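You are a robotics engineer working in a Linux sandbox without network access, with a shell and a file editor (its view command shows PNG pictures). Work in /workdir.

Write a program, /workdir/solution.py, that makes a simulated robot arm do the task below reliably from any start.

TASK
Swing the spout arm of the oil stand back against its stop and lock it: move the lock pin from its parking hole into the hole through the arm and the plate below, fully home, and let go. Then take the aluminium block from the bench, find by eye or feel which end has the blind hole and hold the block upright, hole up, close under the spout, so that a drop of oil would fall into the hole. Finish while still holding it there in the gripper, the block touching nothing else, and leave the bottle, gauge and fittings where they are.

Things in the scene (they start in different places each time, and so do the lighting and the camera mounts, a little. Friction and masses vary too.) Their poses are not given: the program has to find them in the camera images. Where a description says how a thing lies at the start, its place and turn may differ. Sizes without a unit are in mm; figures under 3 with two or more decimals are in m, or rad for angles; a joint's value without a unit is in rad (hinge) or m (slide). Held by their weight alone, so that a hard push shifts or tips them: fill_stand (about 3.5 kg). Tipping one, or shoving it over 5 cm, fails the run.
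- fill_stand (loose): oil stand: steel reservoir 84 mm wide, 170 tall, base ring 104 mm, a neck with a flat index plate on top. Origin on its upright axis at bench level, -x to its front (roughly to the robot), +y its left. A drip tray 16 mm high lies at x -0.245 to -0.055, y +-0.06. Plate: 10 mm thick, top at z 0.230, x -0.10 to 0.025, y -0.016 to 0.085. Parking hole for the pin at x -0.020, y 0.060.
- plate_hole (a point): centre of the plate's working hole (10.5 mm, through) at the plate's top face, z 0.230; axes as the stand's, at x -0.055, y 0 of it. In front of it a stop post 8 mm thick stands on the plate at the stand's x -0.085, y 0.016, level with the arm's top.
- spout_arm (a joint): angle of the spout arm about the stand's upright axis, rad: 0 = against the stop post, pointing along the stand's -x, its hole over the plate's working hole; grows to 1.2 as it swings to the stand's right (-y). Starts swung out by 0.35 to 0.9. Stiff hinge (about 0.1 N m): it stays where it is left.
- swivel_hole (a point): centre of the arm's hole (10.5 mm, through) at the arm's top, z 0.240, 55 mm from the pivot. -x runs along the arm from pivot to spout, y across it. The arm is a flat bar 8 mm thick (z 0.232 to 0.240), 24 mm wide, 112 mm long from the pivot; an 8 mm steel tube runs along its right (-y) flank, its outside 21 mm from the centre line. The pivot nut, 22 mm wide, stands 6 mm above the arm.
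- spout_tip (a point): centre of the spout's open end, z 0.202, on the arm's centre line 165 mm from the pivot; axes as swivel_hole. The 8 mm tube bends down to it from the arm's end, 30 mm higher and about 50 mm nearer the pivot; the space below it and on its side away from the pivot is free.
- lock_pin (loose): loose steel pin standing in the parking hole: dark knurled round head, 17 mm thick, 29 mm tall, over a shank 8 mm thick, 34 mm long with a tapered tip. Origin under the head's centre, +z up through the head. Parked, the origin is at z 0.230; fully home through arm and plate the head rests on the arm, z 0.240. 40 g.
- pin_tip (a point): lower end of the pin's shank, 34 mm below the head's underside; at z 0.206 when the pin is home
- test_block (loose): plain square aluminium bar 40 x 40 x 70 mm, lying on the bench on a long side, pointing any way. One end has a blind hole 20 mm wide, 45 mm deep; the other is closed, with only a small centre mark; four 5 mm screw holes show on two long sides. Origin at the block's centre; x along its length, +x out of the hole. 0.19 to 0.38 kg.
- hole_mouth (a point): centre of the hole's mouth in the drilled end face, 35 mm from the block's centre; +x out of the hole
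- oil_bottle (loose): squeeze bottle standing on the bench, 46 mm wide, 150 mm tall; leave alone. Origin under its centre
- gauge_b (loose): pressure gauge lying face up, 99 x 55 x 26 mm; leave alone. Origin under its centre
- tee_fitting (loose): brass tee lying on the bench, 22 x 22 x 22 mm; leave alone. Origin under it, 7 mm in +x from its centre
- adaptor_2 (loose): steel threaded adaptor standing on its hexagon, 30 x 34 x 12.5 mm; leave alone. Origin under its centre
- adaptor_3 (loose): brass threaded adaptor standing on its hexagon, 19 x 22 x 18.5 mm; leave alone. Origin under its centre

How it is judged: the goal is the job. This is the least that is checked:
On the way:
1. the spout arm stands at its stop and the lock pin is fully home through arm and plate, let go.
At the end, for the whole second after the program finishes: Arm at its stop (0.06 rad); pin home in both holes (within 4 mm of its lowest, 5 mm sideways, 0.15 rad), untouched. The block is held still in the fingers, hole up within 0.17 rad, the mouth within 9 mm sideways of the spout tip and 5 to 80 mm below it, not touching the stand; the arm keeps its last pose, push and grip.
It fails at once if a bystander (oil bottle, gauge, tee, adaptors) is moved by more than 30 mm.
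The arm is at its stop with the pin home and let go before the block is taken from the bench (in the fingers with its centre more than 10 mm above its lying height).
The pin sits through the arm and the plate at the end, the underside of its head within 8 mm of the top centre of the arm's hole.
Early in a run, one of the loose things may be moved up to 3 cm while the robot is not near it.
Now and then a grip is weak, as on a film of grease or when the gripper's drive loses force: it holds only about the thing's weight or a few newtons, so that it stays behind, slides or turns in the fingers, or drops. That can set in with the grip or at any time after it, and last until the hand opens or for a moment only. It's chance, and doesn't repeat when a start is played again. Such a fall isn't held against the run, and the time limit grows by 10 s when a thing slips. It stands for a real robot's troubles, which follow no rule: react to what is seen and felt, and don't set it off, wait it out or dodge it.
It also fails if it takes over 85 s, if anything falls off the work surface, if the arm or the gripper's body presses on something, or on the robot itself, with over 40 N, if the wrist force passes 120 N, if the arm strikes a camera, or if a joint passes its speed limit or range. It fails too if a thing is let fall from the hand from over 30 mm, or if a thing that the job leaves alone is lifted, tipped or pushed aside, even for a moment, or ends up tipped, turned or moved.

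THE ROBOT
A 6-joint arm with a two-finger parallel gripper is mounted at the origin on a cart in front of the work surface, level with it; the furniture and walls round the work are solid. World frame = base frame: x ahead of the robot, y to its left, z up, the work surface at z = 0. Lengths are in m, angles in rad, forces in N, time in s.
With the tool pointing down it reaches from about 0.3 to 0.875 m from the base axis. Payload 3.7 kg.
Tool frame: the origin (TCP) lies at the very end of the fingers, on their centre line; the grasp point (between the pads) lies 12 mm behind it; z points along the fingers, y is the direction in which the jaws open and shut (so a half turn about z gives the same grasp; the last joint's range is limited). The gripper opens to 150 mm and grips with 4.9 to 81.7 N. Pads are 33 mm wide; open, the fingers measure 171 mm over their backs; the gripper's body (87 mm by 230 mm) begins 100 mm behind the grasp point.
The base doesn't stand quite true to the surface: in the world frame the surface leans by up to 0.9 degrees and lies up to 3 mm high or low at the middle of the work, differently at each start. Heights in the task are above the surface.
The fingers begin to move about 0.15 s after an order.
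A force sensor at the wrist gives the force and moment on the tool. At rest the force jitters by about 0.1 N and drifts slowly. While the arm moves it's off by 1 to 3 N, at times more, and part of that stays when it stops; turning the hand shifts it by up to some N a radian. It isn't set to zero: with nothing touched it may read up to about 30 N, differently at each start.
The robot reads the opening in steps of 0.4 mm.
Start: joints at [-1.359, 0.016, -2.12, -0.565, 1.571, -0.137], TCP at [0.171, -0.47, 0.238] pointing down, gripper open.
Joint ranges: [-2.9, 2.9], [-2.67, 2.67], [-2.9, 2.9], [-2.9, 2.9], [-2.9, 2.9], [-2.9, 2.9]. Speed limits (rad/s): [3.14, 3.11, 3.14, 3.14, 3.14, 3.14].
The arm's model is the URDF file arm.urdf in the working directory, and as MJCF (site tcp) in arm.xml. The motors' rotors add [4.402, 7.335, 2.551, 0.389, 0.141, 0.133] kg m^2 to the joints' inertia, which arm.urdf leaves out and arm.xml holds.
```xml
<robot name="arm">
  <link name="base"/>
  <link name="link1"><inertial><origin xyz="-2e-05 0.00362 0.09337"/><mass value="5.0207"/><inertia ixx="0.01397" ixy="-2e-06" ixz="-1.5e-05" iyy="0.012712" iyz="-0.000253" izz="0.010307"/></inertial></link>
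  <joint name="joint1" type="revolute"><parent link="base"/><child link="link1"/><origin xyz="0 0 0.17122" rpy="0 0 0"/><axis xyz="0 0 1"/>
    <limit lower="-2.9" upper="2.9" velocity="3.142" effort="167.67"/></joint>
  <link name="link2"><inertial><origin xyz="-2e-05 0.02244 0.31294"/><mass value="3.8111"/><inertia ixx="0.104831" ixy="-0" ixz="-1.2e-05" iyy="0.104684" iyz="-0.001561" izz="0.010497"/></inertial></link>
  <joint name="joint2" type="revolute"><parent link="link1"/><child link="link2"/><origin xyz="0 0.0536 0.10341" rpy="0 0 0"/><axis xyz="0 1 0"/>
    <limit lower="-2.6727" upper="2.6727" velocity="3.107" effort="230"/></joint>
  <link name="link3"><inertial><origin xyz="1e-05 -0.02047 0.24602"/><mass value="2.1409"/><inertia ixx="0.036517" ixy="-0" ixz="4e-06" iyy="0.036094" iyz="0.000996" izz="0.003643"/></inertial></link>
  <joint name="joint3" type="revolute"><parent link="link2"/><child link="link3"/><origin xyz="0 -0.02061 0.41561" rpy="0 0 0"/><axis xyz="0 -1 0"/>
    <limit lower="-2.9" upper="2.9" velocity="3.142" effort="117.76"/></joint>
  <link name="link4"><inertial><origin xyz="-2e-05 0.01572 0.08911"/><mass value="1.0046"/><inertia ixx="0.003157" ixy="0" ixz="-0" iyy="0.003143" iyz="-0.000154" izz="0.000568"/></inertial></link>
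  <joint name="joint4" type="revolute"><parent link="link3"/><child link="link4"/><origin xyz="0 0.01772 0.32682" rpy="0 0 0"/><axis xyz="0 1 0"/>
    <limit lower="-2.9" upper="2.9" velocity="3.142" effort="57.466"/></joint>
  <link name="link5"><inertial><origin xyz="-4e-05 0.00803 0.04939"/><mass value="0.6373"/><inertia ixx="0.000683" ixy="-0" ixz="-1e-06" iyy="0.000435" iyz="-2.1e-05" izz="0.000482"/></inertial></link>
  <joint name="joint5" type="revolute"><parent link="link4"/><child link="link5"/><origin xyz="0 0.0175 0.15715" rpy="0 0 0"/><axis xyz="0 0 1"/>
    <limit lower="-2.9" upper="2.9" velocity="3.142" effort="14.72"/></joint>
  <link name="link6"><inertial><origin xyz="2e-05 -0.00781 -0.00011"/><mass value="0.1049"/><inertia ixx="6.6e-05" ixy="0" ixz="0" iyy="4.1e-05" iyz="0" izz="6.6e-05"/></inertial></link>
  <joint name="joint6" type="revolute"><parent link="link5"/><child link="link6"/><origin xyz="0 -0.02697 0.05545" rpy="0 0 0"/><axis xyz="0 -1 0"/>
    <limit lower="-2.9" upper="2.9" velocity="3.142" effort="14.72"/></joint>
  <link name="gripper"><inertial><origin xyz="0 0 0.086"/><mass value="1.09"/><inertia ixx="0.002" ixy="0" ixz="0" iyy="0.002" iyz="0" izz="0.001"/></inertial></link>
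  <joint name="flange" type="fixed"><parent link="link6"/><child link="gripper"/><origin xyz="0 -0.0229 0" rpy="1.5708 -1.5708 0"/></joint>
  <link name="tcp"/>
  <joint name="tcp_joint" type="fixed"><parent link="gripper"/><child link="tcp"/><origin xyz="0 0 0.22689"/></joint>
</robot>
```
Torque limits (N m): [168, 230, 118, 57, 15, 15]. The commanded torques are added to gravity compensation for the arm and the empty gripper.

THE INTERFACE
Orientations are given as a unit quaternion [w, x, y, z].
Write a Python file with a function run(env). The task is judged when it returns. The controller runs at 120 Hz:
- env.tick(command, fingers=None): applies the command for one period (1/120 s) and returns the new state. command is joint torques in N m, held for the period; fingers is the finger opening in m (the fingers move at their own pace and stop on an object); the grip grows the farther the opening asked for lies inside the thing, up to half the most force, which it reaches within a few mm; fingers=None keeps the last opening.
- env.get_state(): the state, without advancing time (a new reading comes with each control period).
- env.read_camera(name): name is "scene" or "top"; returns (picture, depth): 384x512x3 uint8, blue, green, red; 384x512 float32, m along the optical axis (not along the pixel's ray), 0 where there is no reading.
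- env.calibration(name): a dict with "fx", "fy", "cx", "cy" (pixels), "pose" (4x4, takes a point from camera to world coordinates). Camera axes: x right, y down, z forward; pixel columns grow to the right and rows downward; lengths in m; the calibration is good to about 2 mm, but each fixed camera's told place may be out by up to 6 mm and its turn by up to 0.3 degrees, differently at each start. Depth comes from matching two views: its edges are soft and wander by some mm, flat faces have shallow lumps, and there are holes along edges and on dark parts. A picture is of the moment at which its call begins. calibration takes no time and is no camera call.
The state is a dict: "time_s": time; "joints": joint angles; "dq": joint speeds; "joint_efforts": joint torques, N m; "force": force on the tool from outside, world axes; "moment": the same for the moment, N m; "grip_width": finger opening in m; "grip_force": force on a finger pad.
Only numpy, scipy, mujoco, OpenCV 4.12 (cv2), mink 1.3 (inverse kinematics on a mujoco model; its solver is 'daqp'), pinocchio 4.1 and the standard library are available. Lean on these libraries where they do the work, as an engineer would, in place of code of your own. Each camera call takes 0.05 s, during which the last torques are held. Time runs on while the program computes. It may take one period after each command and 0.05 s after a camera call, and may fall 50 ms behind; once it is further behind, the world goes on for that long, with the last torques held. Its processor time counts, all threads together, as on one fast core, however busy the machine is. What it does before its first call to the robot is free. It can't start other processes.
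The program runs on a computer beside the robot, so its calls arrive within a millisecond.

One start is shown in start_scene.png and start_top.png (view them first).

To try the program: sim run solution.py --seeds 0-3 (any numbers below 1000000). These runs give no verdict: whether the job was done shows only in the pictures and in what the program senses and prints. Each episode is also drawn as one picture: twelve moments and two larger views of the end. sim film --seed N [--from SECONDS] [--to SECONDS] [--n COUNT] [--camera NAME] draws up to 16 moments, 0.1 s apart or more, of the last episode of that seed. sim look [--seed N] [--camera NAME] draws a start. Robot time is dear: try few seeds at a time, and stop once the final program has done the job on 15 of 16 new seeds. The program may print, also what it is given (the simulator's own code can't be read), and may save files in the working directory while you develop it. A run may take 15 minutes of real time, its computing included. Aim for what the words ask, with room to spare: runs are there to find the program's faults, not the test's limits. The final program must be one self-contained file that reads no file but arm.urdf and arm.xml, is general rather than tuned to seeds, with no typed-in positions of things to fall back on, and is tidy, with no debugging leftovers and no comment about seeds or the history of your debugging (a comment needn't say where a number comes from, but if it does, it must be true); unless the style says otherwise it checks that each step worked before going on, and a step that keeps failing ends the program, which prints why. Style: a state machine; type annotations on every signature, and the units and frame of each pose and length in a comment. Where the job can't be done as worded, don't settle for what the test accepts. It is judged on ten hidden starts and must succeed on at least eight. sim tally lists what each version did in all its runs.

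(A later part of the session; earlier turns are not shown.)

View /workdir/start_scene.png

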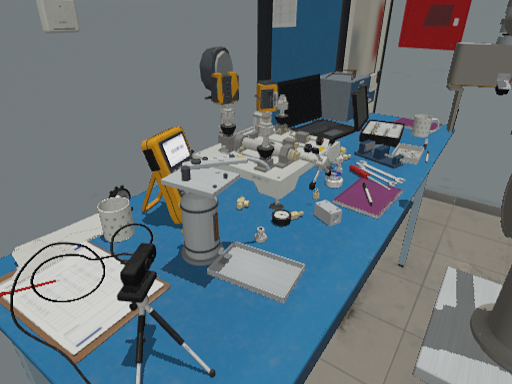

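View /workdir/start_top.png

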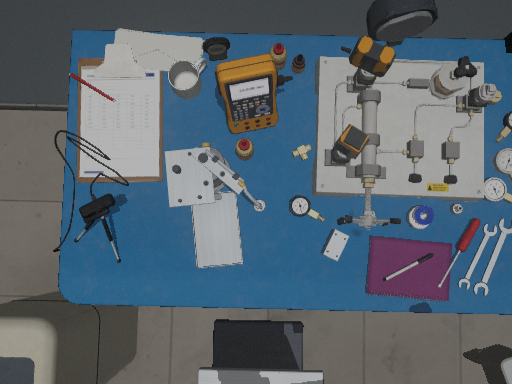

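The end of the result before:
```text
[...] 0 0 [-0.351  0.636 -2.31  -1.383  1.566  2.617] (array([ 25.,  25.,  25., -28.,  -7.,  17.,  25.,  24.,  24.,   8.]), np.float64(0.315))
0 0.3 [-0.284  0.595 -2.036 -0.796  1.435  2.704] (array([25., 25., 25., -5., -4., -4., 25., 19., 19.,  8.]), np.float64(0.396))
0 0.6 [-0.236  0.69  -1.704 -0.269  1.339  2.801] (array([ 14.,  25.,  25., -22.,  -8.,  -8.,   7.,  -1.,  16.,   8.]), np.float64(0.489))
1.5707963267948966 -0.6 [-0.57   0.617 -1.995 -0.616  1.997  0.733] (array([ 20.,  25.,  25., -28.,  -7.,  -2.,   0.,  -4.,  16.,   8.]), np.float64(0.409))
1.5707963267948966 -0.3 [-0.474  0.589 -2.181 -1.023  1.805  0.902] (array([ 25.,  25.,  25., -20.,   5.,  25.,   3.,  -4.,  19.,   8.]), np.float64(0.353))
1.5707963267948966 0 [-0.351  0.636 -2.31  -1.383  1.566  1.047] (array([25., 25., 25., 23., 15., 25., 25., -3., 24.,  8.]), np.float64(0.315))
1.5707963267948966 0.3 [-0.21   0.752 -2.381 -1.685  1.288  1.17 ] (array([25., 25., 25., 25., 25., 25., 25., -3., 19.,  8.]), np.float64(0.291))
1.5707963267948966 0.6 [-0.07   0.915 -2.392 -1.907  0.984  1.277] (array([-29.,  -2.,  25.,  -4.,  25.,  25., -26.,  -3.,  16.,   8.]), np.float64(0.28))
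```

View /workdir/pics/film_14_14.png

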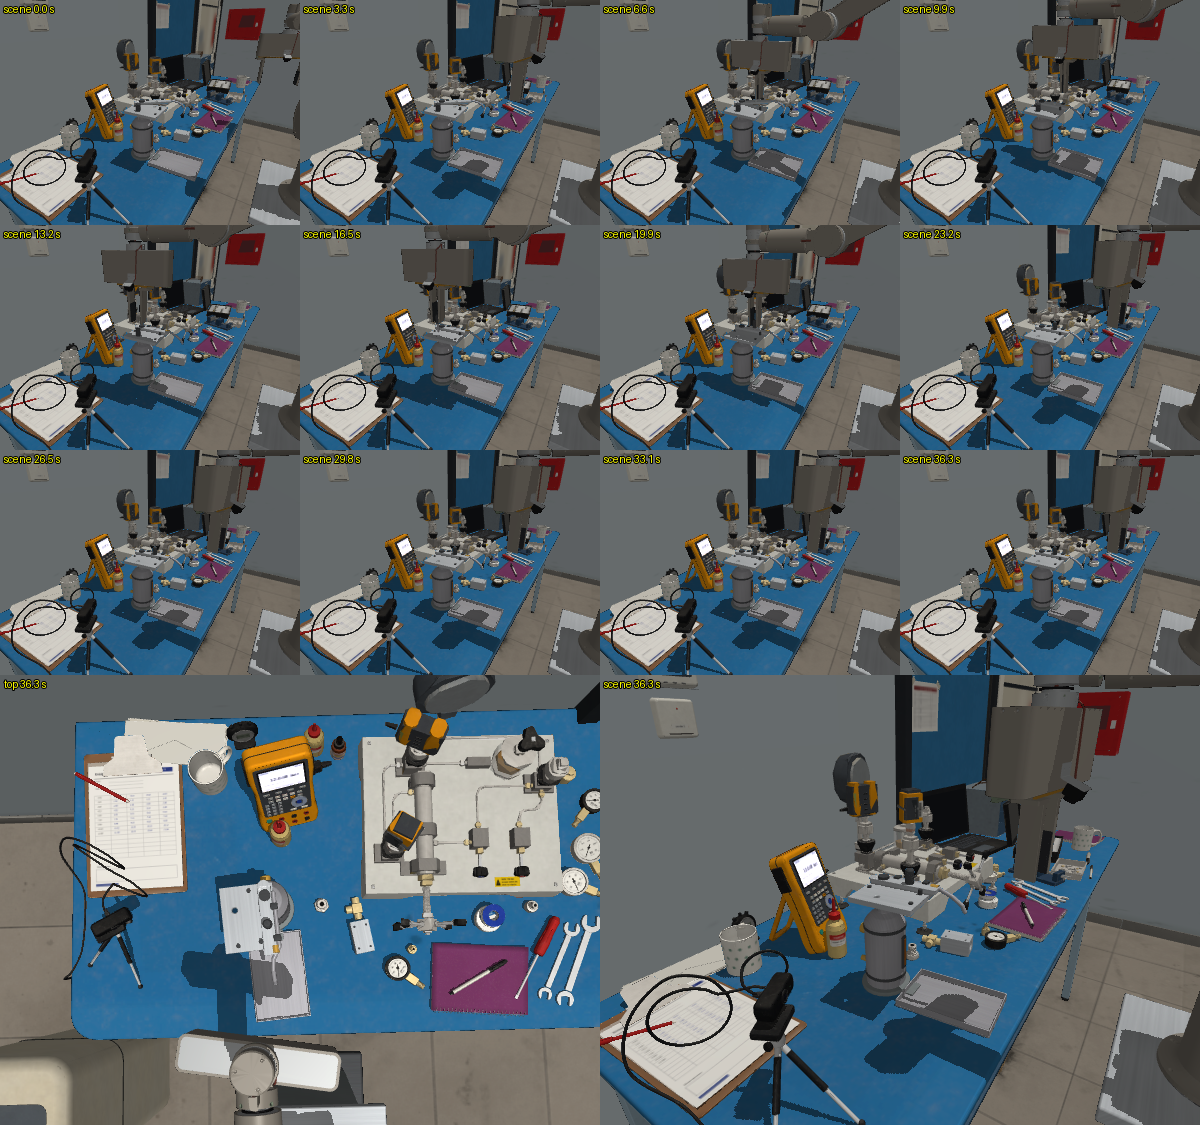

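```bash
cd /workdir; cat > /tmp/d.py <<'E'
import sys; sys.path.insert(0,'dev')
from fin import *
def draw(P,C,a,b,lo,S=1300,N=(700,480)):
    im=np.full(N+(3,),255,'u1')
    for k in np.arange(-.6,.6,.05):
        x=int((k-lo[0])*S); y=int((k-lo[1])*S); cv2.line(im,(x,0),(x,N[0]),(255,220,200)); cv2.line(im,(0,y),(N[1],y),(255,220,200)); cv2.putText(im,'%d'%round(k*1e3),(x,10),0,.35,0); cv2.putText(im,'%d'%round(k*1e3),(0,y),0,.35,0)
    for p,c in zip(P,C): cv2.circle(im,(int((p[a]-lo[0])*S),int((p[b]-lo[1])*S)),1,[int(x) for x in c],-1)
    return im
A={n:[] for n in ('link3','link1')};C=[]
for s in (2,4):
  Vs=pickle.load(open(f'data/r{s}.pkl','rb'))['views']
  for v in Vs[-4:]+Vs[1:2]:
    V=mk(v); W=V.points(np.eye(4)); k=(W[...,2]>.01)&(W[...,0]<.3)&(np.hypot(W[...,0],W[...,1])<.36)&(ndimage.morphological_gradient(np.nan_to_num(V.depth),3)<.02); K.tool(v['q'])
    for n in A: A[n].append(into(K.link(n),W[k]))
    C.append(v['im'][k])
C=np.vstack(C); cv2.imwrite('/tmp/g.png',np.hstack([draw(np.vstack(A[n]),C,a,2,(-.18,-.05)) for n in A for a in (0,1)]))
E
python /tmp/d.py
```

View /tmp/g.png

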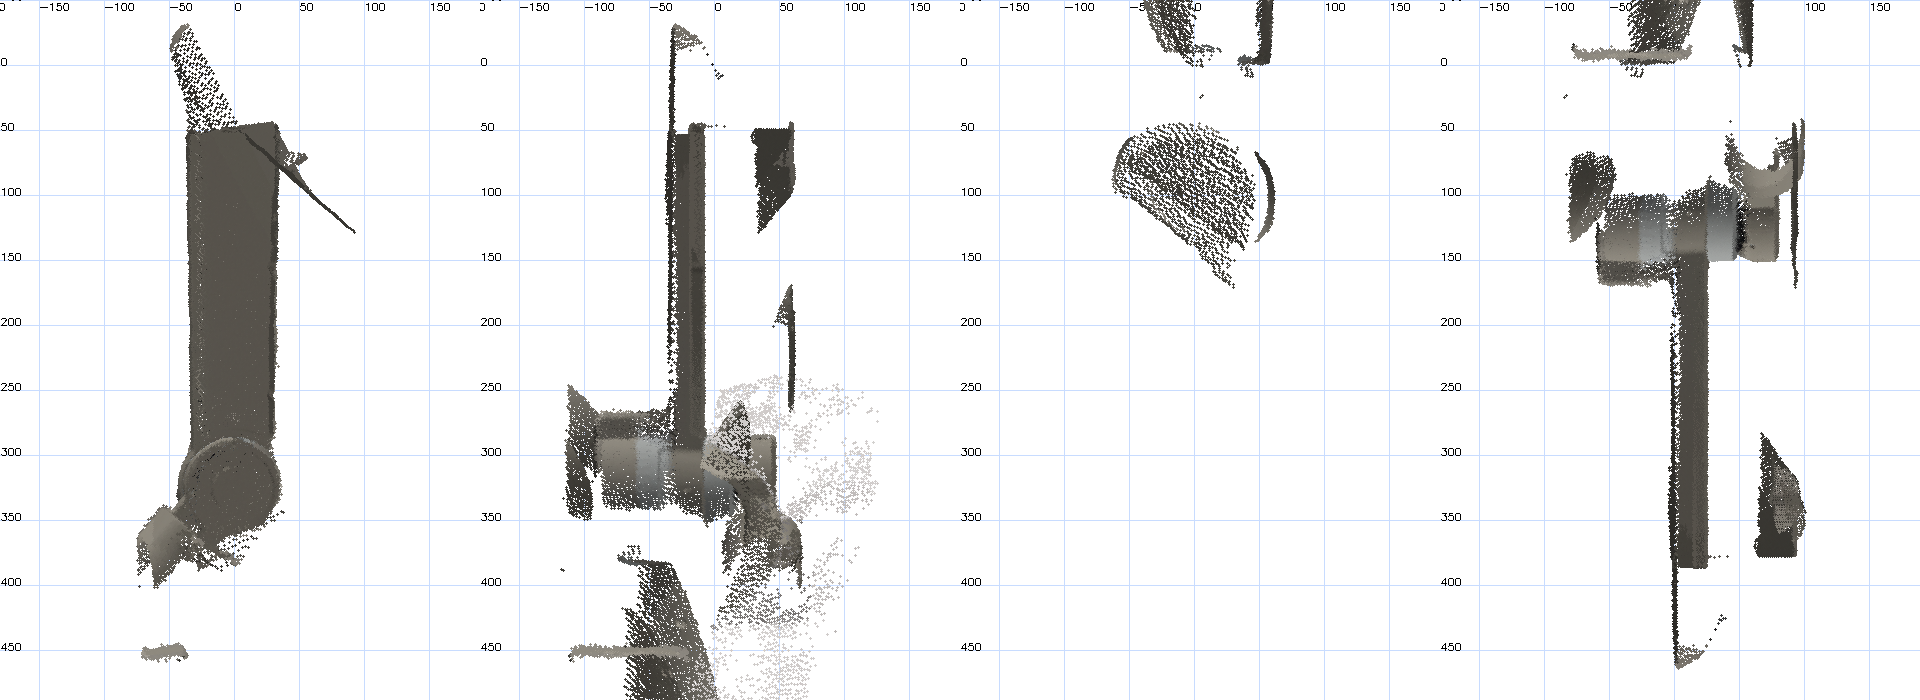

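```bash
cd /workdir; PYTHONPATH=dev python - <<'E'
from ed import *
sub(1,"import heapq\n","import heapq\nimport time\n")
# ---- vision
span(2,'def find_obstacles',None,'''def find_obstacles(top: View, scene: View, bench: Pose, stand: Array, tool: Pose,
                   target: Box | None) -> Array:
    """World points (m) on all that stands on the bench, but for the hand (at `tool`) and the
    `target` (both world). The stand's points are given. The rest is taken to be solid from its
    top down, except where the scene camera sees through."""
    def wanted(world: Array) -> Array:
        if target is None:
            return np.ones(len(world), bool)
        return box_distance(into(target.pose, world), target.half) > target.radius

    covered = np.zeros(top.depth.shape, np.uint8)
    for column, row in top.pixels(stand[into(bench, stand)[:, 2] > 0.1]).round().astype(int):
        cv2.circle(covered, (column, row), 8, 1, -1)
    hand = top.pixels(apply(tool, lattice((-0.08, 0.045), (-0.135, 0.135), (-0.35, 0.02))))
    cv2.fillConvexPoly(covered, cv2.convexHull(hand.astype(np.int32)), 1)
    points = top.points(bench, sharp=True)
    cap = (top.red > 2.5 * top.green) & (np.abs(points[..., 2] - BOTTLE_HEIGHT) < 0.045)
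    points[cap, 2] = BOTTLE_HEIGHT  # the bottle's red nozzle is too thin to show in depth
    lowest = np.where(top.bench_coloured(), 0.06, 0.010)  # m: depth smears out past an edge
    points = points[(covered == 0) & (points[..., 2] > lowest) & (points[..., 2] < 0.5)]
    points = points[wanted(apply(bench, points))]
    cell, rise = 0.005, 0.012  # m: spacing of the points across and upward
    corner, shape = np.array([0.25, -0.55]), (140, 220)  # m, bench frame: the map's origin; cells
    cells = np.round((points[:, :2] - corner) / cell).astype(int)
    mapped = np.all((cells >= 0) & (cells < shape), axis=1)
    tops = np.zeros(shape)
    np.maximum.at(tops, tuple(cells[mapped].T), points[mapped, 2])
    foot = ndimage.minimum_filter(tops, 3)
    layers = []
    for drop in np.arange(0, tops.max(), rise):
        exposed = (tops - drop >= foot) & (tops > drop)
        layers.append(np.c_[corner + cell * np.argwhere(exposed), tops[exposed] - drop])
    points = apply(bench, np.vstack(layers))
    free_to = cv2.erode(np.nan_to_num(scene.depth), np.ones((5, 5), np.uint8))
    solid = scene.sample(free_to, points) < into(scene.pose, points)[:, 2] + 0.02
    return np.vstack([stand, points[solid & wanted(points)]])


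''')
sub(1,"BORE_RADIUS = 0.010\n","BOTTLE_HEIGHT = 0.150\n")
sub(1,"# The pin and the block: m","# The pin, the block and the bottle: m")
sub(2,"def pin_height(top: View, scene: View,","def pin_height(scene: View,")
sub(2,'def stand_points(','''def find_held_block(views: list[View], tool: Pose, expected: Pose, arm: Pose) -> Pose:
    """The pose (tool frame) of the block between the fingers, where it may have slid or turned
    from the `expected` one. `tool` and the spout `arm` are world poses."""
    points = np.vstack([
        view.points(tool)[ndimage.morphological_gradient(np.nan_to_num(view.depth), 3) < 0.012]
        for view in views])
    points = points[box_distance(points + 0.01 * Z, (0.07, 0.017, 0.07)) < 0]
    tube = cKDTree(into(tool, apply(arm, stand_points(0.0))))
    points = points[tube.query(points)[0] > 0.014]
    if len(points) < 60:
        raise StepFailed("the block is not in view between the fingers")
    best, most = expected, 0.5
    down = -tool[2, :3] * (1, 0, 1)
    for angle, sag in product((0, -0.5, 0.5), (0, 0.02)):
        pose, _ = fit_block(points, shift(sag * down) @ expected @ turn(angle * Y), [0, 2, 4])
        off_bore = np.linalg.norm(into(pose, points)[:, 1:], axis=1) > 0.014
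        pose, share = fit_block(points[off_bore], pose, [0, 2, 4])
        if share > 0.85:
            return pose
        if share > most + 0.05:
            best, most = pose, share
    if best is expected:
        raise StepFailed("the block does not sit as it should between the fingers")
    return best


def bore_depth(top: View, block: Pose) -> float:
    """How deep (m) the top camera sees into the middle of the block's +x end (world pose)."""
    middle = apply(block, MOUTH + 0.003 * np.roll(compass(12), 1, axis=1))
    depths = top.sample(np.nan_to_num(top.depth), middle) - into(top.pose, middle)[:, 2]
    return float(np.percentile(depths, 75))


def stand_points(''')
sub(2,'''    around = view.sample(view.green, apply(end, rings)).min(-1)''','''    around = np.sort(view.sample(view.green, apply(end, rings)))[:, 3]''')
# ---- robot
sub(3,'''    def reach(self, tool: Pose, seed: Array | None = None) -> Array | None:
        """Joint angles for a world pose of the tool; elbow up unless a seed is given."""
        if seed is None:
            bearing = np.arctan2(tool[1, 3], tool[0, 3]) - 0.13
            roll = np.angle(np.exp(1j * (bearing - np.arctan2(tool[0, 1], -tool[1, 1]))))
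            seed = np.array([bearing, 0.2, -2.1, -0.73, np.pi / 2, np.clip(roll, -2.8, 2.8)])
''','''    def seed(self, tool: Pose, flipped: bool = False) -> Array:
        """Rough joint angles, elbow up, for a world pose of the tool that points downward. The
        wrist reaches outward to the hand or, if `flipped`, back to it from farther out."""
        bearing = np.arctan2(tool[1, 3], tool[0, 3]) - 0.13
        joints = np.array([bearing, 0.8, -1.3, 2.1, -np.pi / 2, 0] if flipped
                          else [bearing, 0.2, -2.1, -0.73, np.pi / 2, 0])
        jaw = tool[:3, 1] @ self.tool(joints)[:3, :3]
        joints[5] = np.clip(np.arctan2(-jaw[0], jaw[1]), -2.8, 2.8)
        return joints

    def reach(self, tool: Pose, seed: Array | None = None) -> Array | None:
        """Joint angles for a world pose of the tool, if it can be reached."""
        if seed is None:
            seed = self.seed(tool)
''')
sub(3,"through free space\n\n    def __init__","through free space\n    FIRM = 36.0  # N on a pad: a sound grip gives about 41\n\n    def __init__")
sub(3,"with nothing touched\n","with nothing touched\n        self.last_command = time.process_time()  # s\n")
sub(3,"        self.joints, self.speeds = joints, speeds\n","        self.joints, self.speeds = joints, speeds\n        self.last_command = time.process_time()\n")
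sub(3,'''    def track(self''','''    def grip_trouble(self, wary: bool) -> str:
        """What is wrong with the grip, if anything; a weak grip counts only if `wary`."""
        if self.state["grip_width"] < self.opening + self.SQUEEZE / 2:
            return "the load slipped out of the fingers"
        return "the grip went weak" if wary and self.state["grip_force"] < self.FIRM else ""

    def track(self''')
sub(3,"gives about 41\n","gives about 41\n    SQUEEZE = 0.015  # m by which a grip's opening is asked to lie inside the load\n")
sub(3,'''    def tare(self''','''    def keep_control(self) -> None:
        """Called during long computing: renew the holding torques once they are a period old."""
        if time.process_time() - self.last_command > PERIOD:
            self.wait()

    def tare(self''')
span(3,'    def travel(','    def view(','''    def travel(self, path: CubicSpline, loaded: bool = False, wary: bool = False) -> None:
        """Follow a joint path (rad; parameter 0 to 1), more gently if `loaded`. Brakes and fails
        on a knock or on trouble with the grip."""
        speed, thrust = (0.35, 1.0) if loaded else (0.7, 2.5)  # m/s, m/s^2: of the tool
        samples = path(np.linspace(0, 1, 41))
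        samples = np.c_[samples, [self.kinematics.tool(joints)[:3, 3] for joints in samples]]
        times = np.linalg.norm(np.diff(samples, axis=0) / np.repeat((2.1, speed), (6, 3)), 4, 1)
        times = np.r_[0, np.cumsum(times + 1e-5)]
        even = CubicSpline(times / times[-1], samples)
        bends = np.diff(even([ease(phase) for phase in np.linspace(0, 1, 41)]), 2, axis=0) * 40**2
        harshness = np.abs(bends / np.repeat((7.0, thrust), (6, 3))).max()
        duration = max(0.4, 1.875 * times[-1], np.sqrt(harshness))
        usual, phase, rate, trouble = self.force.copy(), 0.0, 1.0, ""
        while phase < 1 and rate > 0:
            phase += rate * PERIOD / duration
            self.track(even(ease(phase))[:6])
            usual += PERIOD * (self.force - usual)
            if np.linalg.norm(self.force - usual) > self.KNOCK:
                trouble = "the hand knocked against something"
                rate -= PERIOD / 0.15
            elif loaded:
                trouble = self.grip_trouble(wary) or trouble
            if trouble:
                rate -= PERIOD / 0.3
        self.wait(0.05)
        if trouble:
            raise StepFailed(trouble)

    def trace(self, path: Callable[[float], Pose], seconds: float, limit: float,
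              yielding: bool = False, wary: bool = False) -> bool:
        """Move the tool through world poses (parameter 0 to 1), giving way sideways if
        `yielding` and failing on a poor grip if `wary`. Returns whether a force over `limit` (N)
        stopped it."""
        give = np.zeros(3)  # m, world
        count = max(1, round(seconds / PERIOD))
        for step in range(1, count + 1):
            felt = self.force - self.zero
            if np.linalg.norm(felt) > limit:
                self.wait()
                return True
            if wary and (trouble := self.grip_trouble(wary)):
                raise StepFailed(trouble)
            if yielding:
                give[:2] += 0.003 * PERIOD * np.clip(felt - np.clip(felt, -0.7, 0.7), -5, 5)[:2]
            joints = self.kinematics.reach(shift(give) @ path(ease(step / count)), self.joints)
            if joints is None or np.abs(joints - self.joints).max() > 2.5 * PERIOD:
                raise StepFailed("the move leaves the arm's reach")
            self.track(joints)
        return False

    def slide(self, offset: Array, speed: float, limit: float, yielding: bool = False,
              wary: bool = False) -> bool:
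        """As `trace`, in a straight line by `offset` (m, world) at up to `speed` (m/s)."""
        start = self.kinematics.tool(self.joints)
        length = np.linalg.norm(offset)

        def line(progress: float) -> Pose:
            return shift(progress * offset) @ start

        seconds = max(1.875 * length / speed, 2 * np.sqrt(length))
        return self.trace(line, seconds, limit, yielding, wary)

    def way_to(self, tool: Pose) -> Array:
        """Offset (m, world) from the tool's commanded place to that of a world pose."""
        return tool[:3, 3] - self.kinematics.tool(self.joints)[:3, 3]

    def slide_to(self, tool: Pose, speed: float, limit: float = 7.0, wary: bool = False) -> None:
        """As `slide`, to the place of a world pose; fails if it meets `limit` (N)."""
        if self.slide(self.way_to(tool), speed, limit, wary=wary):
            raise StepFailed("something is in the hand's way")

    def grasp(self, width: float) -> None:
        """Close gently on a thing `width` (m) wide, letting it centre the hand, then squeeze."""
        start, opening = self.kinematics.tool(self.joints), self.opening

        def closing(progress: float) -> Pose:
            self.opening = opening + (width - 0.003 - opening) * progress
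            return start

        self.tare()
        self.trace(closing, 0.9, np.inf, yielding=True)
        self.opening = width - self.SQUEEZE
        self.wait(0.2)  # the fingers' delay
        if not self.grips(width):
            raise StepFailed(f"the fingers closed to {1000 * self.state['grip_width']:.0f} mm, "
                             f"not {1000 * width:.0f} mm")

''')
sub(3,'''        return self.opening < width and abs''','''        return self.opening < width - 0.004 and abs''')
# ---- planner
sub(3,'''    ("link3", Box(shift((0, -0.030, 0.250)), 0.070 * Z, 0.050)))
''','''    ("link3", Box(shift((0, -0.020, 0.230)), 0.090 * Z, 0.040)))
TRUNK_PARTS = (  # m, in the named link's frame: what the hand could fold back against
    ("link3", Box(shift((0, -0.020, 0.160)), 0.160 * Z, 0.036)),
    ("link2", Box(shift((0, 0.022, 0.210)), 0.210 * Z, 0.055)),
    ("link1", Box(np.eye(4), 0.120 * Z, 0.100)))
HAND_EXTREMES = np.vstack([(0, 0, -0.32), lattice(0, (-0.09, 0.09), (-0.2, -0.15))])  # m, tool frame
''')
sub(3,"        half = np.array([PAD_HALF_WIDTH, FINGER","        self.robot.keep_control()\n        half = np.array([PAD_HALF_WIDTH, FINGER")
span(3,'        if np.any(np.abs(joints) > (2.0','        return min([self.box_clearance(self.kin','''        if np.any(np.abs(joints) > self.FOLD) or (wrist[2] < 0.42 and np.hypot(*wrist[:2]) < 0.16):
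            return -1.0
        for name, box in TRUNK_PARTS:
            extremes = into(self.kinematics.link(name) @ box.pose, apply(tool, HAND_EXTREMES))
            if box_distance(extremes, box.half).min() < box.radius + 0.055:
                return -1.0
''')
sub(3,"    SNUG = 0.004  # m: the least clearance at a grasp\n","    SNUG = 0.003  # m: the least clearance at a grasp\n    FOLD = np.array([2.0, 1.5, 2.75, 2.55, 2.84, 2.84])  # rad: the most each joint is turned\n")
span(3,'    def route(','    def uprights','''    def route(self, start: Array, goal: Array, opening: float,
              load: Box | None = None) -> CubicSpline:
        """A clear path between two sets of joint angles (rad). Ever wider and higher detours are
        tried, so that a load (tool frame) stays as low over the bench as the clutter allows."""
        ends = np.array([self.kinematics.tool(joints)[:3, 3] for joints in (start, goal)])
        at_ends = [self.clearance(joints, opening, load) - 0.002 for joints in (start, goal)]
        if at_ends[1] < 0:
            raise StepFailed("there is no room for the hand")
        random = np.random.default_rng(0)
        checks = list(random.permutation(np.linspace(0, 1, 50)[1:-1]))
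        for trial in range(1200):
            inward, lead, roll_lead, pitch = min(1.0, trial / 60) * random.uniform(
                (0, -0.4, -0.3, -0.2), (0.25, 0.4, 0.6, 0.8))
            wide = min(0.35, trial / 2000 if load else trial / 400)  # m
            vias = []
            for share in (0.25, 0.5, 0.75):
                position = (ends[0] + share * (ends[1] - ends[0])
                            + wide * random.uniform((0, -0.4, 0.1), (0, 0.4, 1)))
                radius = np.hypot(position[0], position[1])
                drawn_in = max(min(radius, 0.37), radius - inward * random.uniform(0.4, 1))
                position[:2] *= drawn_in / radius
                shares = np.clip(share + np.r_[np.full(5, lead), roll_lead], 0, 1)
                blend = start + shares * (goal - start)
                blend[3] += pitch * abs(np.cos(blend[4]))  # free when the hand points sideways
                vias.append(self.kinematics.move_to(position, blend))
            path = joint_path(start, *vias, goal)
            for index, share in enumerate(checks):
                least = min(self.ROOM, at_ends[0] + 0.05 * share, at_ends[1] + 0.05 * (1 - share))
                if self.clearance(path(share), opening, load) < max(least, -0.01):
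                    checks.insert(0, checks.pop(index))  # the next path may well fail here too
                    break
            else:
                return path
            self.robot.keep_control()
        raise StepFailed("there is no clear path")

    def approach(self, tool: Pose, opening: float, load: Box, flipped: bool) -> Grasp | None:
        """The grasp at this world pose, if the arm can go in, open by `opening` (m), and come out
        with the load (tool frame). `flipped` is as for Kinematics.seed."""
        there = self.kinematics.reach(tool, self.kinematics.seed(tool, flipped))
        self.robot.keep_control()
        if there is None or self.clearance(there, opening) < self.SNUG:
            return None
        for way_out in WAYS_OUT[WAYS_OUT @ tool[2, :3] > 0.015]:
            if all(self.hand_clearance(tool @ shift(share * way_out), opening, load)
                   > self.SNUG * (0.5 + 2.5 * share) for share in (1, 0.75, 0.5, 0.25)):
                ready = self.kinematics.reach(tool @ shift(way_out), there)
                if ready is not None and self.clearance(ready, opening) > 3 * self.SNUG:
                    return Grasp(tool, opening, ready)
        return None

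    def grasps(self, bar: Pose, half: Array, flipped: bool) -> Iterator[Grasp]:
        """Clear grasps, best first and one for each lean of the hand, on a box (world pose; half
        sizes in m) with the jaws along its y axis. `flipped` is as for Kinematics.seed."""
        height = into(self.bench, bar[:3, 3])[2]
        queue, used = [], set()
        for side, lean in product((1, -1), np.linspace(-1.1, 1.1, 23)):
            jaw = side * bar[:3, 1]
            level = np.cross(Z, jaw) / np.linalg.norm(np.cross(Z, jaw))
            centred = shift(bar[:3, 3])
            centred[:3, :3] = np.c_[level, jaw, np.cross(level, jaw)]
            depth = (height - 0.006 - PAD_HALF_WIDTH * abs(np.sin(lean))) / np.cos(lean)
            centred = centred @ turn(lean * Y) @ shift(min(depth, 0.014) * Z)
            for along, slack, raised in product(np.linspace(-1, 1, 5) * (half[0] / 3 + 0.012),
                                                (0.022, 0.012), (0.0, 0.008)):
                tool = shift(along * bar[:3, 0] + raised * Z) @ centred
                cost = abs(lean) + 40 * abs(along) - 30 * slack + 50 * raised
                queue.append((cost, len(queue), (side, lean), tool, 2 * half[1] + slack, False))
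        heapq.heapify(queue)
        while queue:
            cost, number, attitude, tool, opening, measured = heapq.heappop(queue)
            if attitude in used:
                continue
            if not measured:
                room = min(self.ROOM, self.hand_clearance(tool, opening))
                if room > self.SNUG:
                    cost += 120 * (self.ROOM - room)
                    heapq.heappush(queue, (cost, number, attitude, tool, opening, True))
                continue
            used.add(attitude)
            if grasp := self.approach(tool, opening, Box(np.linalg.inv(tool) @ bar, half), flipped):
                yield grasp

''')
span(3,'    def carry_to','class Robot','''    def move_to(self, position: Array, joints: Array) -> Array:
        """Joint angles with the tool at a world position (m) and the wrist as it is in `joints`."""
        keep_pitch = np.vstack([np.eye(3), (0, -1, 1), np.zeros((2, 3))])
        jacobian = np.zeros((3, 6))
        for _ in range(4):
            miss = position - self.tool(joints)[:3, 3]
            mujoco.mj_comPos(self.model, self.data)
            mujoco.mj_jacSite(self.model, self.data, jacobian, None, self.model.site("tcp").id)
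            step = np.linalg.lstsq(jacobian @ keep_pitch, miss)[0]
            joints = joints + keep_pitch @ np.clip(step, -0.4, 0.4)
        return joints


''')
sub(3,"seeds[int(np.argmax(rises))])\n            self.robot.wait()","seeds[int(np.argmax(rises))])\n            self.robot.keep_control()")
sub(3,"        if from_above[2, 2] > -0.6:\n            return\n","")
span(3,'        for spot, heading in product(spots',None,'''        flips = (True, False) if self.robot.joints[4] < -1 else (False, True)
        for flipped, spot, heading in product(flips, spots[np.argsort(-room)[:24:2]], headings):
            tool = shift(spot + (BLOCK_HALF[2] + 0.004) * Z) @ turn(heading * Z) @ from_above
            if self.hand_clearance(tool, opening, block) > 0.008:
                if grasp := self.approach(tool, opening, block, flipped):
                    yield grasp


''')
span(3,'        return min([self.box_clearance(tool, box, 0.012)','    def clearance','''        least = self.FAR
        for box, sink in [(box, 0.0) for box in HAND_PARTS] + [(box, 0.012) for box in (*low, load)]:
            if box and least > 0:
                least = min(least, self.box_clearance(tool, box, sink))
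        return least

''')
# ---- job
span(4,'    def map_obstacles','    def go(','''    def map_obstacles(self, target: Box | None = None) -> None:
        """Make a planner from the last look, leaving out a thing to be grasped (world)."""
        stand = apply(self.stand, stand_points(self.arm_angle))
        points = find_obstacles(self.top, self.scene, self.bench, stand, self.robot.tool(), target)
        self.planner = Planner(self.robot, self.bench, points)

''')
span(4,'    def carry(self','    def withdraw','''    def carry(self, joints: Array, load: Box, wary: bool) -> None:
        """Take a load (tool frame) to these joint angles (rad); a weak grip fails if `wary`."""
        path = self.planner.route(self.robot.joints, joints, grip_width(load), load)
        self.robot.travel(path, loaded=True, wary=wary)

''')
s=open('parts/4_job.py').read().replace("pin_height(self.top, self.scene","pin_height(self.scene").replace("slide_to(pushing(behind)[:3, 3]","slide_to(pushing(behind)"); open('parts/4_job.py','w').write(s)
span(4,'    def pull_pin','def run(env','''    def pull_pin(self) -> State:
        """Grip the standing pin by its head and draw it out of its hole; if the grip is poor,
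        put it back."""
        robot, up = self.robot, self.stand[:3, 2]
        grip = self.pin @ pointing_down(0.007 * Z, -np.pi / 2)  # world
        self.pin_in_hand = np.linalg.inv(grip) @ self.pin
        self.go(self.kinematics.reach(grip @ shift(-0.045 * Z)), self.PIN_OPENING)
        try:
            robot.slide_to(grip, 0.08)
            robot.grasp(HEAD_WIDTH)
            rise = ARM_TOP + self.PIN_HOVER - into(self.stand, self.pin[:3, 3])[2]
            if robot.slide(rise * up, 0.09, 12.0, yielding=True, wary=True):
                raise StepFailed("the pin sticks in its hole")
        except StepFailed:
            if robot.grips(HEAD_WIDTH):
                robot.slide(robot.way_to(grip) @ up * up, 0.05, 5.0, yielding=True)
            robot.set_opening(self.PIN_OPENING)
            self.withdraw(0.045)
            raise
        return State.INSERT_PIN

    def insert_pin(self) -> State:
        """Feel the pin down through arm and plate until its head rests, and let go."""
        robot, up = self.robot, self.stand[:3, 2]

        def proud() -> float:
            """How far (m) the head is above the arm, if the pin has not slid in the fingers."""
            return into(self.stand, apply(robot.tool(), self.pin_in_hand[:3, 3]))[2] - ARM_TOP

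        def captive() -> bool:
            """Whether a hole keeps the pin from moving along the arm."""
            robot.slide(0.001 * up, 0.02, 30.0)
            start = self.kinematics.tool(robot.joints)
            robot.tare()
            stopped = robot.slide(-0.004 * self.stand[:3, 0], 0.012, 2.0)
            robot.slide(robot.way_to(start), 0.03, 30.0)
            return stopped

        for miss in (np.zeros(3), *0.003 * compass(6)):
            hover = apply(self.stand, WORK_HOLE + miss + self.PIN_HOVER * Z)
            robot.slide_to(shift(hover - robot.tool()[:3, :3] @ self.pin_in_hand[:3, 3]), 0.15, 10.0)
            robot.tare()
            met = (robot.slide(-(self.PIN_HOVER - SHANK_LENGTH / 2) * up, 0.035, 5.0, yielding=True)
                   or robot.slide(-(proud() + 0.002) * up, 0.035, 5.0, yielding=True))
            if (met and proud() < 0.003) or not robot.grips(HEAD_WIDTH) or captive():
                robot.set_opening(self.PIN_OPENING)
                self.withdraw(0.045)
                return State.SURVEY
            robot.slide((self.PIN_HOVER - proud()) * up, 0.06, 20.0, yielding=True)
        raise StepFailed("the pin does not enter the holes")

    def pick_block(self) -> State:
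        """Take the block from the bench; if the grip is poor, put it back."""
        block = point_to_hole(self.scene, find_block(self.top, self.scene, self.bench))
        round_block = self.planner
        self.map_obstacles(Box(shift(0.004 * Z) @ block, BLOCK_HALF, 0.006))
        grasp, following = self.choose_grasp(block)
        self.go(grasp.ready, grasp.opening, round_block)
        self.lift(grasp, grip_width(self.block))
        return following

    def lift(self, grasp: Grasp, width: float) -> None:
        """Go in, grip a thing `width` (m) wide and come out; if that fails, come out empty."""
        robot, ready = self.robot, self.kinematics.tool(grasp.ready)
        try:
            robot.slide_to(grasp.tool, 0.09)
            robot.grasp(width)
            robot.slide_to(ready, 0.12, 20.0, wary=True)
        except StepFailed:
            if robot.grips(width):
                robot.slide(robot.way_to(grasp.tool), 0.06, 7.0)
            robot.set_opening(grasp.opening)
            robot.slide(robot.way_to(ready), 0.15, 40.0)
            raise

    def choose_grasp(self, block: Pose) -> tuple[Grasp, State]:
        """A grasp on the block (world pose) in which it can be held under the spout or, failing
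        that, laid down in a better place; and the state that follows from it."""
        place = self.under_spout()
        sides = [pose for pose in (block, block @ turn(np.pi / 2 * X)) if abs(pose[2, 1]) < 0.6]
        bars = [(pose, pose, BLOCK_HALF) for pose in sides]
        if len(sides) == 1:  # lying, so it can be taken by its ends as well
            bars.append((sides[0], sides[0] @ turn(np.pi / 2 * Z), BLOCK_HALF[[1, 0, 2]]))
        for flipped in (False, True):
            others = []
            for pose, bar, half in bars:
                for grasp in self.planner.grasps(bar, half, flipped):
                    self.block = Box(np.linalg.inv(grasp.tool) @ pose, BLOCK_HALF)
                    if self.planner.hold(self.block, place) is not None:
                        return grasp, State.CARRY_BLOCK
                    others.append((grasp, self.block))
            for grasp, self.block in others:
                if next(self.planner.lay_downs(self.block, place[:3, 3]), None):
                    return grasp, State.LAY_BLOCK
        raise StepFailed("there is no room to grasp the block")

    def carry_block(self) -> State:
        """Turn the block upright and bring it beside the spout."""
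        joints = self.planner.hold(self.block, self.under_spout())
        if joints is None:
            raise StepFailed("the block cannot be held upright in this grasp")
        self.carry(joints + BESIDE_SPOUT, self.block, wary=True)
        return State.INSPECT_BLOCK

    def measure_block(self) -> float:
        """See how the block sits in the fingers; returns how far (m) its ends have moved."""
        self.top, self.scene = self.view("top"), self.view("scene", 2)
        before = self.block.pose
        pose = find_held_block([self.top, self.scene], self.robot.tool(), before, self.stand)
        self.block = Box(pose, BLOCK_HALF)
        ends = np.array([MOUTH, -MOUTH])
        print("held", (np.linalg.inv(before) @ pose)[:3, 3].round(4), (np.linalg.inv(before) @ pose)[2, 0].round(3), bore_depth(self.top, self.robot.tool() @ pose))
        return float(np.linalg.norm(apply(pose, ends) - apply(before, ends), axis=1).mean())

    def inspect_block(self) -> State:
        """Look into the block's upper end; if that is the closed one, have it turned over."""
        slip = self.measure_block()
        if np.linalg.norm(self.block.pose[:3, 3] + 0.012 * Z) > 0.036:
            raise StepFailed("the block has slid nearly out of the fingers")
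        if slip > 0.006:
            return State.CARRY_BLOCK
        if bore_depth(self.top, self.robot.tool() @ self.block.pose) < 0.012:
            print("         the closed end is up")
            self.block = Box(self.block.pose @ turn(np.pi * Y), BLOCK_HALF)
            return State.CARRY_BLOCK
        return State.PRESENT_BLOCK

    def present_block(self) -> State:
        """Move the mouth under the spout and see that it is there, upright and not slipping."""
        robot, place, pose = self.robot, self.under_spout(), self.block.pose
        joints = self.kinematics.upright(apply(pose, MOUTH), pose[:3, 0], place,
                                         robot.joints - BESIDE_SPOUT)
        if joints is None:
            raise StepFailed("the spout is out of reach")
        self.carry(joints, self.block, wary=True)
        slip = self.measure_block()
        block = robot.tool() @ self.block.pose
        miss = into(place, apply(block, MOUTH))
        aside, lean = np.hypot(miss[0], miss[1]), np.arccos(min(1.0, block[2, 0]))
        print(f"         mouth {1000 * aside:.1f} mm aside of the spout and "
              f"{1000 * (self.GAP - miss[2]):.0f} mm below it, leaning {lean:.2f} rad")
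        if trouble := robot.grip_trouble(wary=True):
            raise StepFailed(trouble)
        if slip > 0.005 or aside > 0.005 or lean > 0.1:
            raise StepFailed("the block is slipping in the fingers")
        return State.DONE

    def lay_block(self) -> State:
        """Lay the block on a free patch of bench, to be grasped afresh."""
        robot = self.robot
        grasp = next(self.planner.lay_downs(self.block, self.under_spout()[:3, 3]), None)
        if grasp is None:
            raise StepFailed("there is no room to lay the block down")
        self.carry(grasp.ready, self.block, wary=False)
        robot.tare()
        if not robot.slide(robot.way_to(grasp.tool), 0.06, 7.0):
            robot.slide(-0.012 * Z, 0.025, 7.0)
        robot.set_opening(grasp.opening)
        robot.slide(robot.way_to(self.kinematics.tool(grasp.ready)), 0.15, 40.0)
        return State.SURVEY


''')
sub(4,"    TRIES = 4  # times a state may be entered\n","    PIN_OPENING = 0.032  # m between the fingers round the pin's head\n    PIN_HOVER = SHANK_LENGTH + 0.013  # m from the arm up to the head of the carried pin\n    TRIES = 4  # failures of one state that end the program\n")
E
cat parts/[1-4]*.py > solution.py
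sed -i 's/j.robot.wait=wait/j.robot.wait=j.robot.keep_control=wait/; s/BLOCK_HALF,.008/BLOCK_HALF,.006/' dev/t2.py; sed -i 's/j.robot.breathe/j.robot.keep_control/; s/BLOCK_HALF,.008/BLOCK_HALF,.006/' dev/rp.py
cat > /tmp/d.py <<'E'
import sys; sys.path.insert(0,'dev')
from rp import *
from fin import mk,K
from t2 import setup
for s in (3,14,2,4):
  j,b=withblock(s); trial(j,b,s); trial(j,b@turn(np.pi*Z),s)
for s in (2,4):
  V=pickle.load(open(f'data/r{s}.pkl','rb'))['views'][-4:]
  for a in (V[:2],V[2:]):
    v=a[0]; T=K.tool(v['q'])
    for e in (np.eye(4),shift((.015,0,0)),shift((0,0,.012)),turn(.4*Y),shift((.02,0,-.01))@turn(-.7*Y)):
      t=time.process_time(); p=find_held_block([mk(x) for x in a],T,v['block']@e,v['stand']); d=np.linalg.inv(v['block'])@p; print(s,d[:3,3]*1e3,round(d[2,0],3),round(bore_depth(mk(v),T@p),3),round(time.process_time()-t,2))
for i in range(8):
    j,b=setup(i)
    if into(b,j.scene.pose[:3,3])[0]<0: b=b@turn(np.pi*Z)
    print(i,round(centre_mark(j.scene,b@shift(MOUTH)),2),end='; ')
E
OMP_NUM_THREADS=1 python /tmp/d.py; echo; OMP_NUM_THREADS=1 python dev/t2.py
```

```text
3 CARRY_BLOCK dip 0.60 along -0.005 open 0.062 clr 0.008 j6 1.1 [ 0.163  0.451 -1.711  1.612 -1.25   0.227] minx 0.39 maxz 0.16 677 295 0.26 0.12
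3 CARRY_BLOCK dip -0.10 along 0.011 open 0.052 clr 0.004 j6 0.9 [ 0.508  0.768 -2.268 -0.724 -0.129  2.315] minx 0.39 maxz 0.14 962 145 0.37 0.06
14 LAY_BLOCK dip 0.50 along 0.010 open 0.062 clr 0.016 j6 -0.7 [-0.713  0.303 -2.555 -1.087  2.028 -2.001] minx 0.41 maxz 0.07 2013 94 0.58 0.08
14 LAY_BLOCK dip -0.50 along -0.010 open 0.062 clr 0.016 j6 2.5 [-0.438  0.404 -2.01  -0.366  1.713  0.269] minx 0.38 maxz 0.08 1849 158 0.57 0.12
2 CARRY_BLOCK dip -0.01 along -0.000 open 0.062 clr 0.017 j6 -2.5 [ 0.593  0.7   -2.248 -0.742 -0.009 -0.935] minx 0.38 maxz 0.15 62 167 0.02 0.08
2 CARRY_BLOCK dip 0.01 along -0.000 open 0.062 clr 0.018 j6 0.6 [ 0.593  0.694 -2.243 -0.74   0.009 -0.944] minx 0.39 maxz 0.15 62 136 0.02 0.07
4 CARRY_BLOCK dip -0.01 along 0.012 open 0.062 clr 0.014 j6 0.5 [ 0.71   0.643 -2.421 -0.73  -0.008  2.334] minx 0.36 maxz 0.21 103 673 0.03 0.27
4 CARRY_BLOCK dip 0.01 along 0.012 open 0.062 clr 0.014 j6 0.5 [ 0.71   0.583 -2.44  -0.756  0.007 -0.875] minx 0.36 maxz 0.24 103 1289 0.03 0.47
2 [0.49  0.    0.314] 0.018 0.04 0.07
2 [ 0.49  -0.     0.314] 0.018 0.04 0.07
2 [0.49  0.    0.314] 0.018 0.04 0.07
2 [ 0.49  -0.     0.314] 0.018 0.04 0.06
2 [ 0.49  -0.     0.314] 0.018 0.04 0.06
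2 [1.143 0.    0.282] -0.005 0.031 0.07
2 [1.143 0.    0.282] -0.005 0.031 0.06
2 [ 1.143 -0.     0.282] -0.005 0.031 0.06
2 [1.143 0.    0.282] -0.005 0.031 0.06
2 [ 1.143 -0.     0.282] -0.005 0.031 0.06
4 [-1.574 -0.     3.044] 0.004 0.04 0.07
4 [-1.574  0.     3.044] 0.004 0.04 0.06
4 [-1.574  0.     3.044] 0.004 0.04 0.06
4 [-1.574  0.     3.044] 0.004 0.04 0.06
4 [-1.574  0.     3.044] 0.004 0.04 0.06
4 [-1.435  0.     2.712] 0.008 0.017 0.06
4 [-1.435  0.     2.712] 0.008 0.017 0.06
4 [-1.435  0.     2.712] 0.008 0.017 0.06
4 [-1.435 -0.     2.712] 0.008 0.017 0.06
4 [-1.435 -0.     2.712] 0.008 0.017 0.06
0 0.44; 1 0.18; 2 0.27; 3 0.04; 4 0.49; 5 0.09; 6 0.41; 7 0.06; 
(0, 0) CARRY_BLOCK dip -0.01 along 0.000 open 0.052 clr 0.003 j6 -1.7 [ 0.72  0.62 -2.38 -0.75 -0.01 -0.89] minx 0.36 maxz 0.18 589 522 0.12 0.20
(0, 3) CARRY_BLOCK dip 0.01 along 0.000 open 0.052 clr 0.003 j6 1.5 [ 0.72  0.62 -2.37 -0.75  0.01 -0.9 ] minx 0.35 maxz 0.16 589 134 0.13 0.06
(0, 2) CARRY_BLOCK dip -0.10 along -0.000 open 0.062 clr 0.018 j6 -0.1 [ 0.72  0.66 -2.42 -0.73 -0.14  2.34] minx 0.37 maxz 0.16 68 180 0.02 0.08
(0, -2) CARRY_BLOCK dip 0.10 along 0.000 open 0.062 clr 0.018 j6 -0.1 [ 0.72  0.57 -2.34 -0.74  0.13 -0.96] minx 0.36 maxz 0.18 65 339 0.02 0.13
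(1, 0) LAY_BLOCK dip -0.00 along 0.000 open 0.082 clr 0.014 j6 0.3 [-0.59  0.39 -2.65 -1.5   1.78 -1.41] minx 0.41 maxz 0.07 1653 62 0.58 0.04
(1, 3) LAY_BLOCK dip -0.00 along 0.000 open 0.082 clr 0.014 j6 0.3 [-0.43  0.58 -2.59 -1.81  1.59 -0.1 ] minx 0.47 maxz 0.07 1664 75 0.57 0.05
(1, 2) CARRY_BLOCK dip 0.21 along 0.000 open 0.062 clr 0.015 j6 0.3 [ 0.22  0.44 -1.99  1.01 -0.8   0.21] minx 0.35 maxz 0.15 78 191 0.02 0.09
(1, -2) CARRY_BLOCK dip -0.21 along -0.000 open 0.062 clr 0.014 j6 0.3 [ 0.36  0.78 -2.39 -0.76 -0.32  2.43] minx 0.36 maxz 0.15 71 200 0.02 0.08
(2, 0) CARRY_BLOCK dip 0.01 along 0.000 open 0.062 clr 0.018 j6 0.6 [ 0.56  0.67 -2.27 -0.74  0.01 -0.94] minx 0.39 maxz 0.16 62 137 0.02 0.07
(2, 3) CARRY_BLOCK dip -0.01 along -0.000 open 0.062 clr 0.018 j6 -2.6 [ 0.56  0.68 -2.27 -0.74 -0.01 -0.94] minx 0.37 maxz 0.16 62 169 0.02 0.08
(2, 2) CARRY_BLOCK dip -0.11 along 0.000 open 0.062 clr 0.015 j6 -0.9 [ 0.56  0.72 -2.31 -0.76 -0.14 -0.86] minx 0.36 maxz 0.18 91 364 0.02 0.16
(2, -2) CARRY_BLOCK dip 0.11 along 0.000 open 0.062 clr 0.015 j6 2.2 [ 0.56  0.63 -2.23 -0.73  0.13 -1.  ] minx 0.39 maxz 0.16 65 138 0.02 0.06
(3, 0) CARRY_BLOCK dip 0.10 along -0.000 open 0.062 clr 0.014 j6 0.9 [ 0.4   0.5  -1.98  0.82 -0.66  0.12] minx 0.40 maxz 0.17 77 138 0.02 0.07
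(3, 3) CARRY_BLOCK dip -0.10 along -0.000 open 0.062 clr 0.014 j6 0.9 [ 0.5   0.74 -2.26 -0.72 -0.13  2.28] minx 0.39 maxz 0.15 69 140 0.02 0.06
(3, 2) CARRY_BLOCK dip 0.59 along 0.010 open 0.052 clr 0.007 j6 -1.0 [ 0.17  0.45 -1.67  1.65 -1.26  0.22] minx 0.34 maxz 0.15 956 198 0.28 0.12
(3, -2) LAY_BLOCK dip -0.59 along -0.010 open 0.052 clr 0.007 j6 2.1 [ 0.17  0.66 -2.74 -1.89  0.99 -1.69] minx 0.41 maxz 0.07 2067 82 0.66 0.07
(4, 0) CARRY_BLOCK dip 0.01 along -0.000 open 0.062 clr 0.018 j6 0.5 [ 0.74  0.64 -2.42 -0.76  0.01 -0.85] minx 0.37 maxz 0.14 62 202 0.02 0.09
(4, 3) CARRY_BLOCK dip -0.01 along -0.000 open 0.062 clr 0.018 j6 0.5 [ 0.74  0.63 -2.42 -0.73 -0.01  2.32] minx 0.36 maxz 0.16 63 311 0.02 0.12
(4, 2) CARRY_BLOCK dip -0.19 along -0.012 open 0.062 clr 0.012 j6 -1.0 [ 0.71  0.79 -2.52 -0.83 -0.31 -0.64] minx 0.36 maxz 0.14 203 349 0.04 0.14
(4, -2) CARRY_BLOCK dip 0.29 along -0.002 open 0.062 clr 0.016 j6 2.2 [ 0.73  0.51 -2.34 -0.73  0.34 -1.01] minx 0.36 maxz 0.22 142 1169 0.03 0.42
(5, 0) CARRY_BLOCK dip 0.01 along 0.000 open 0.052 clr 0.016 j6 0.7 [ 0.58  0.58 -2.52 -0.77  0.02 -0.81] minx 0.36 maxz 0.25 72 1090 0.02 0.41
(5, 3) CARRY_BLOCK dip -0.01 along -0.000 open 0.052 clr 0.016 j6 0.7 [ 0.58  0.59 -2.52 -0.74 -0.02  2.37] minx 0.34 maxz 0.34 73 1453 0.02 0.51
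(5, 2) CARRY_BLOCK dip 0.70 along 0.000 open 0.062 clr 0.012 j6 -1.2 [ 0.18  0.33 -1.87  1.69 -1.21  0.32] minx 0.33 maxz 0.24 288 723 0.05 0.33
(5, -2) LAY_BLOCK dip -0.70 along 0.000 open 0.062 clr 0.012 j6 -1.2 [-0.82  0.35 -2.52 -0.95  2.19 -2.13] minx 0.41 maxz 0.07 1875 71 0.49 0.06
(6, 0) CARRY_BLOCK dip 0.10 along 0.000 open 0.062 clr 0.012 j6 0.6 [ 0.61  0.55 -2.43 -0.75  0.13 -0.91] minx 0.36 maxz 0.20 77 640 0.02 0.24
(6, 3) CARRY_BLOCK dip -0.10 along 0.000 open 0.062 clr 0.012 j6 0.6 [ 0.6   0.64 -2.51 -0.75 -0.16  2.41] minx 0.37 maxz 0.16 77 372 0.02 0.15
(6, 2) LAY_BLOCK dip 1.01 along 0.000 open 0.052 clr 0.006 j6 1.5 [ 0.41  0.69 -2.55 -1.39  0.59 -1.24] minx 0.34 maxz 0.35 2178 1586 0.59 0.69
(6, -2) LAY_BLOCK dip -1.01 along 0.000 open 0.052 clr 0.006 j6 1.5 [ 0.41  0.75 -2.59 -1.55  0.58 -1.31] minx 0.34 maxz 0.35 2177 1643 0.65 0.72
(7, 0) CARRY_BLOCK dip 0.02 along 0.000 open 0.062 clr 0.018 j6 1.8 [ 0.75  0.56 -2.55 -0.77  0.02 -0.8 ] minx 0.35 maxz 0.28 62 1238 0.01 0.48
(7, 3) CARRY_BLOCK dip -0.02 along 0.000 open 0.062 clr 0.018 j6 -1.3 [ 0.75  0.58 -2.57 -0.78 -0.02 -0.78] minx 0.35 maxz 0.26 62 1038 0.01 0.38
(7, 2) CARRY_BLOCK dip -0.01 along 0.000 open 0.062 clr 0.018 j6 0.2 [ 0.75  0.57 -2.56 -0.77 -0.01 -0.79] minx 0.35 maxz 0.28 62 1163 0.01 0.45
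(7, -2) CARRY_BLOCK dip 0.01 along 0.000 open 0.062 clr 0.018 j6 0.2 [ 0.75  0.55 -2.55 -0.74  0.01  2.36] minx 0.36 maxz 0.22 64 1073 0.02 0.43
```

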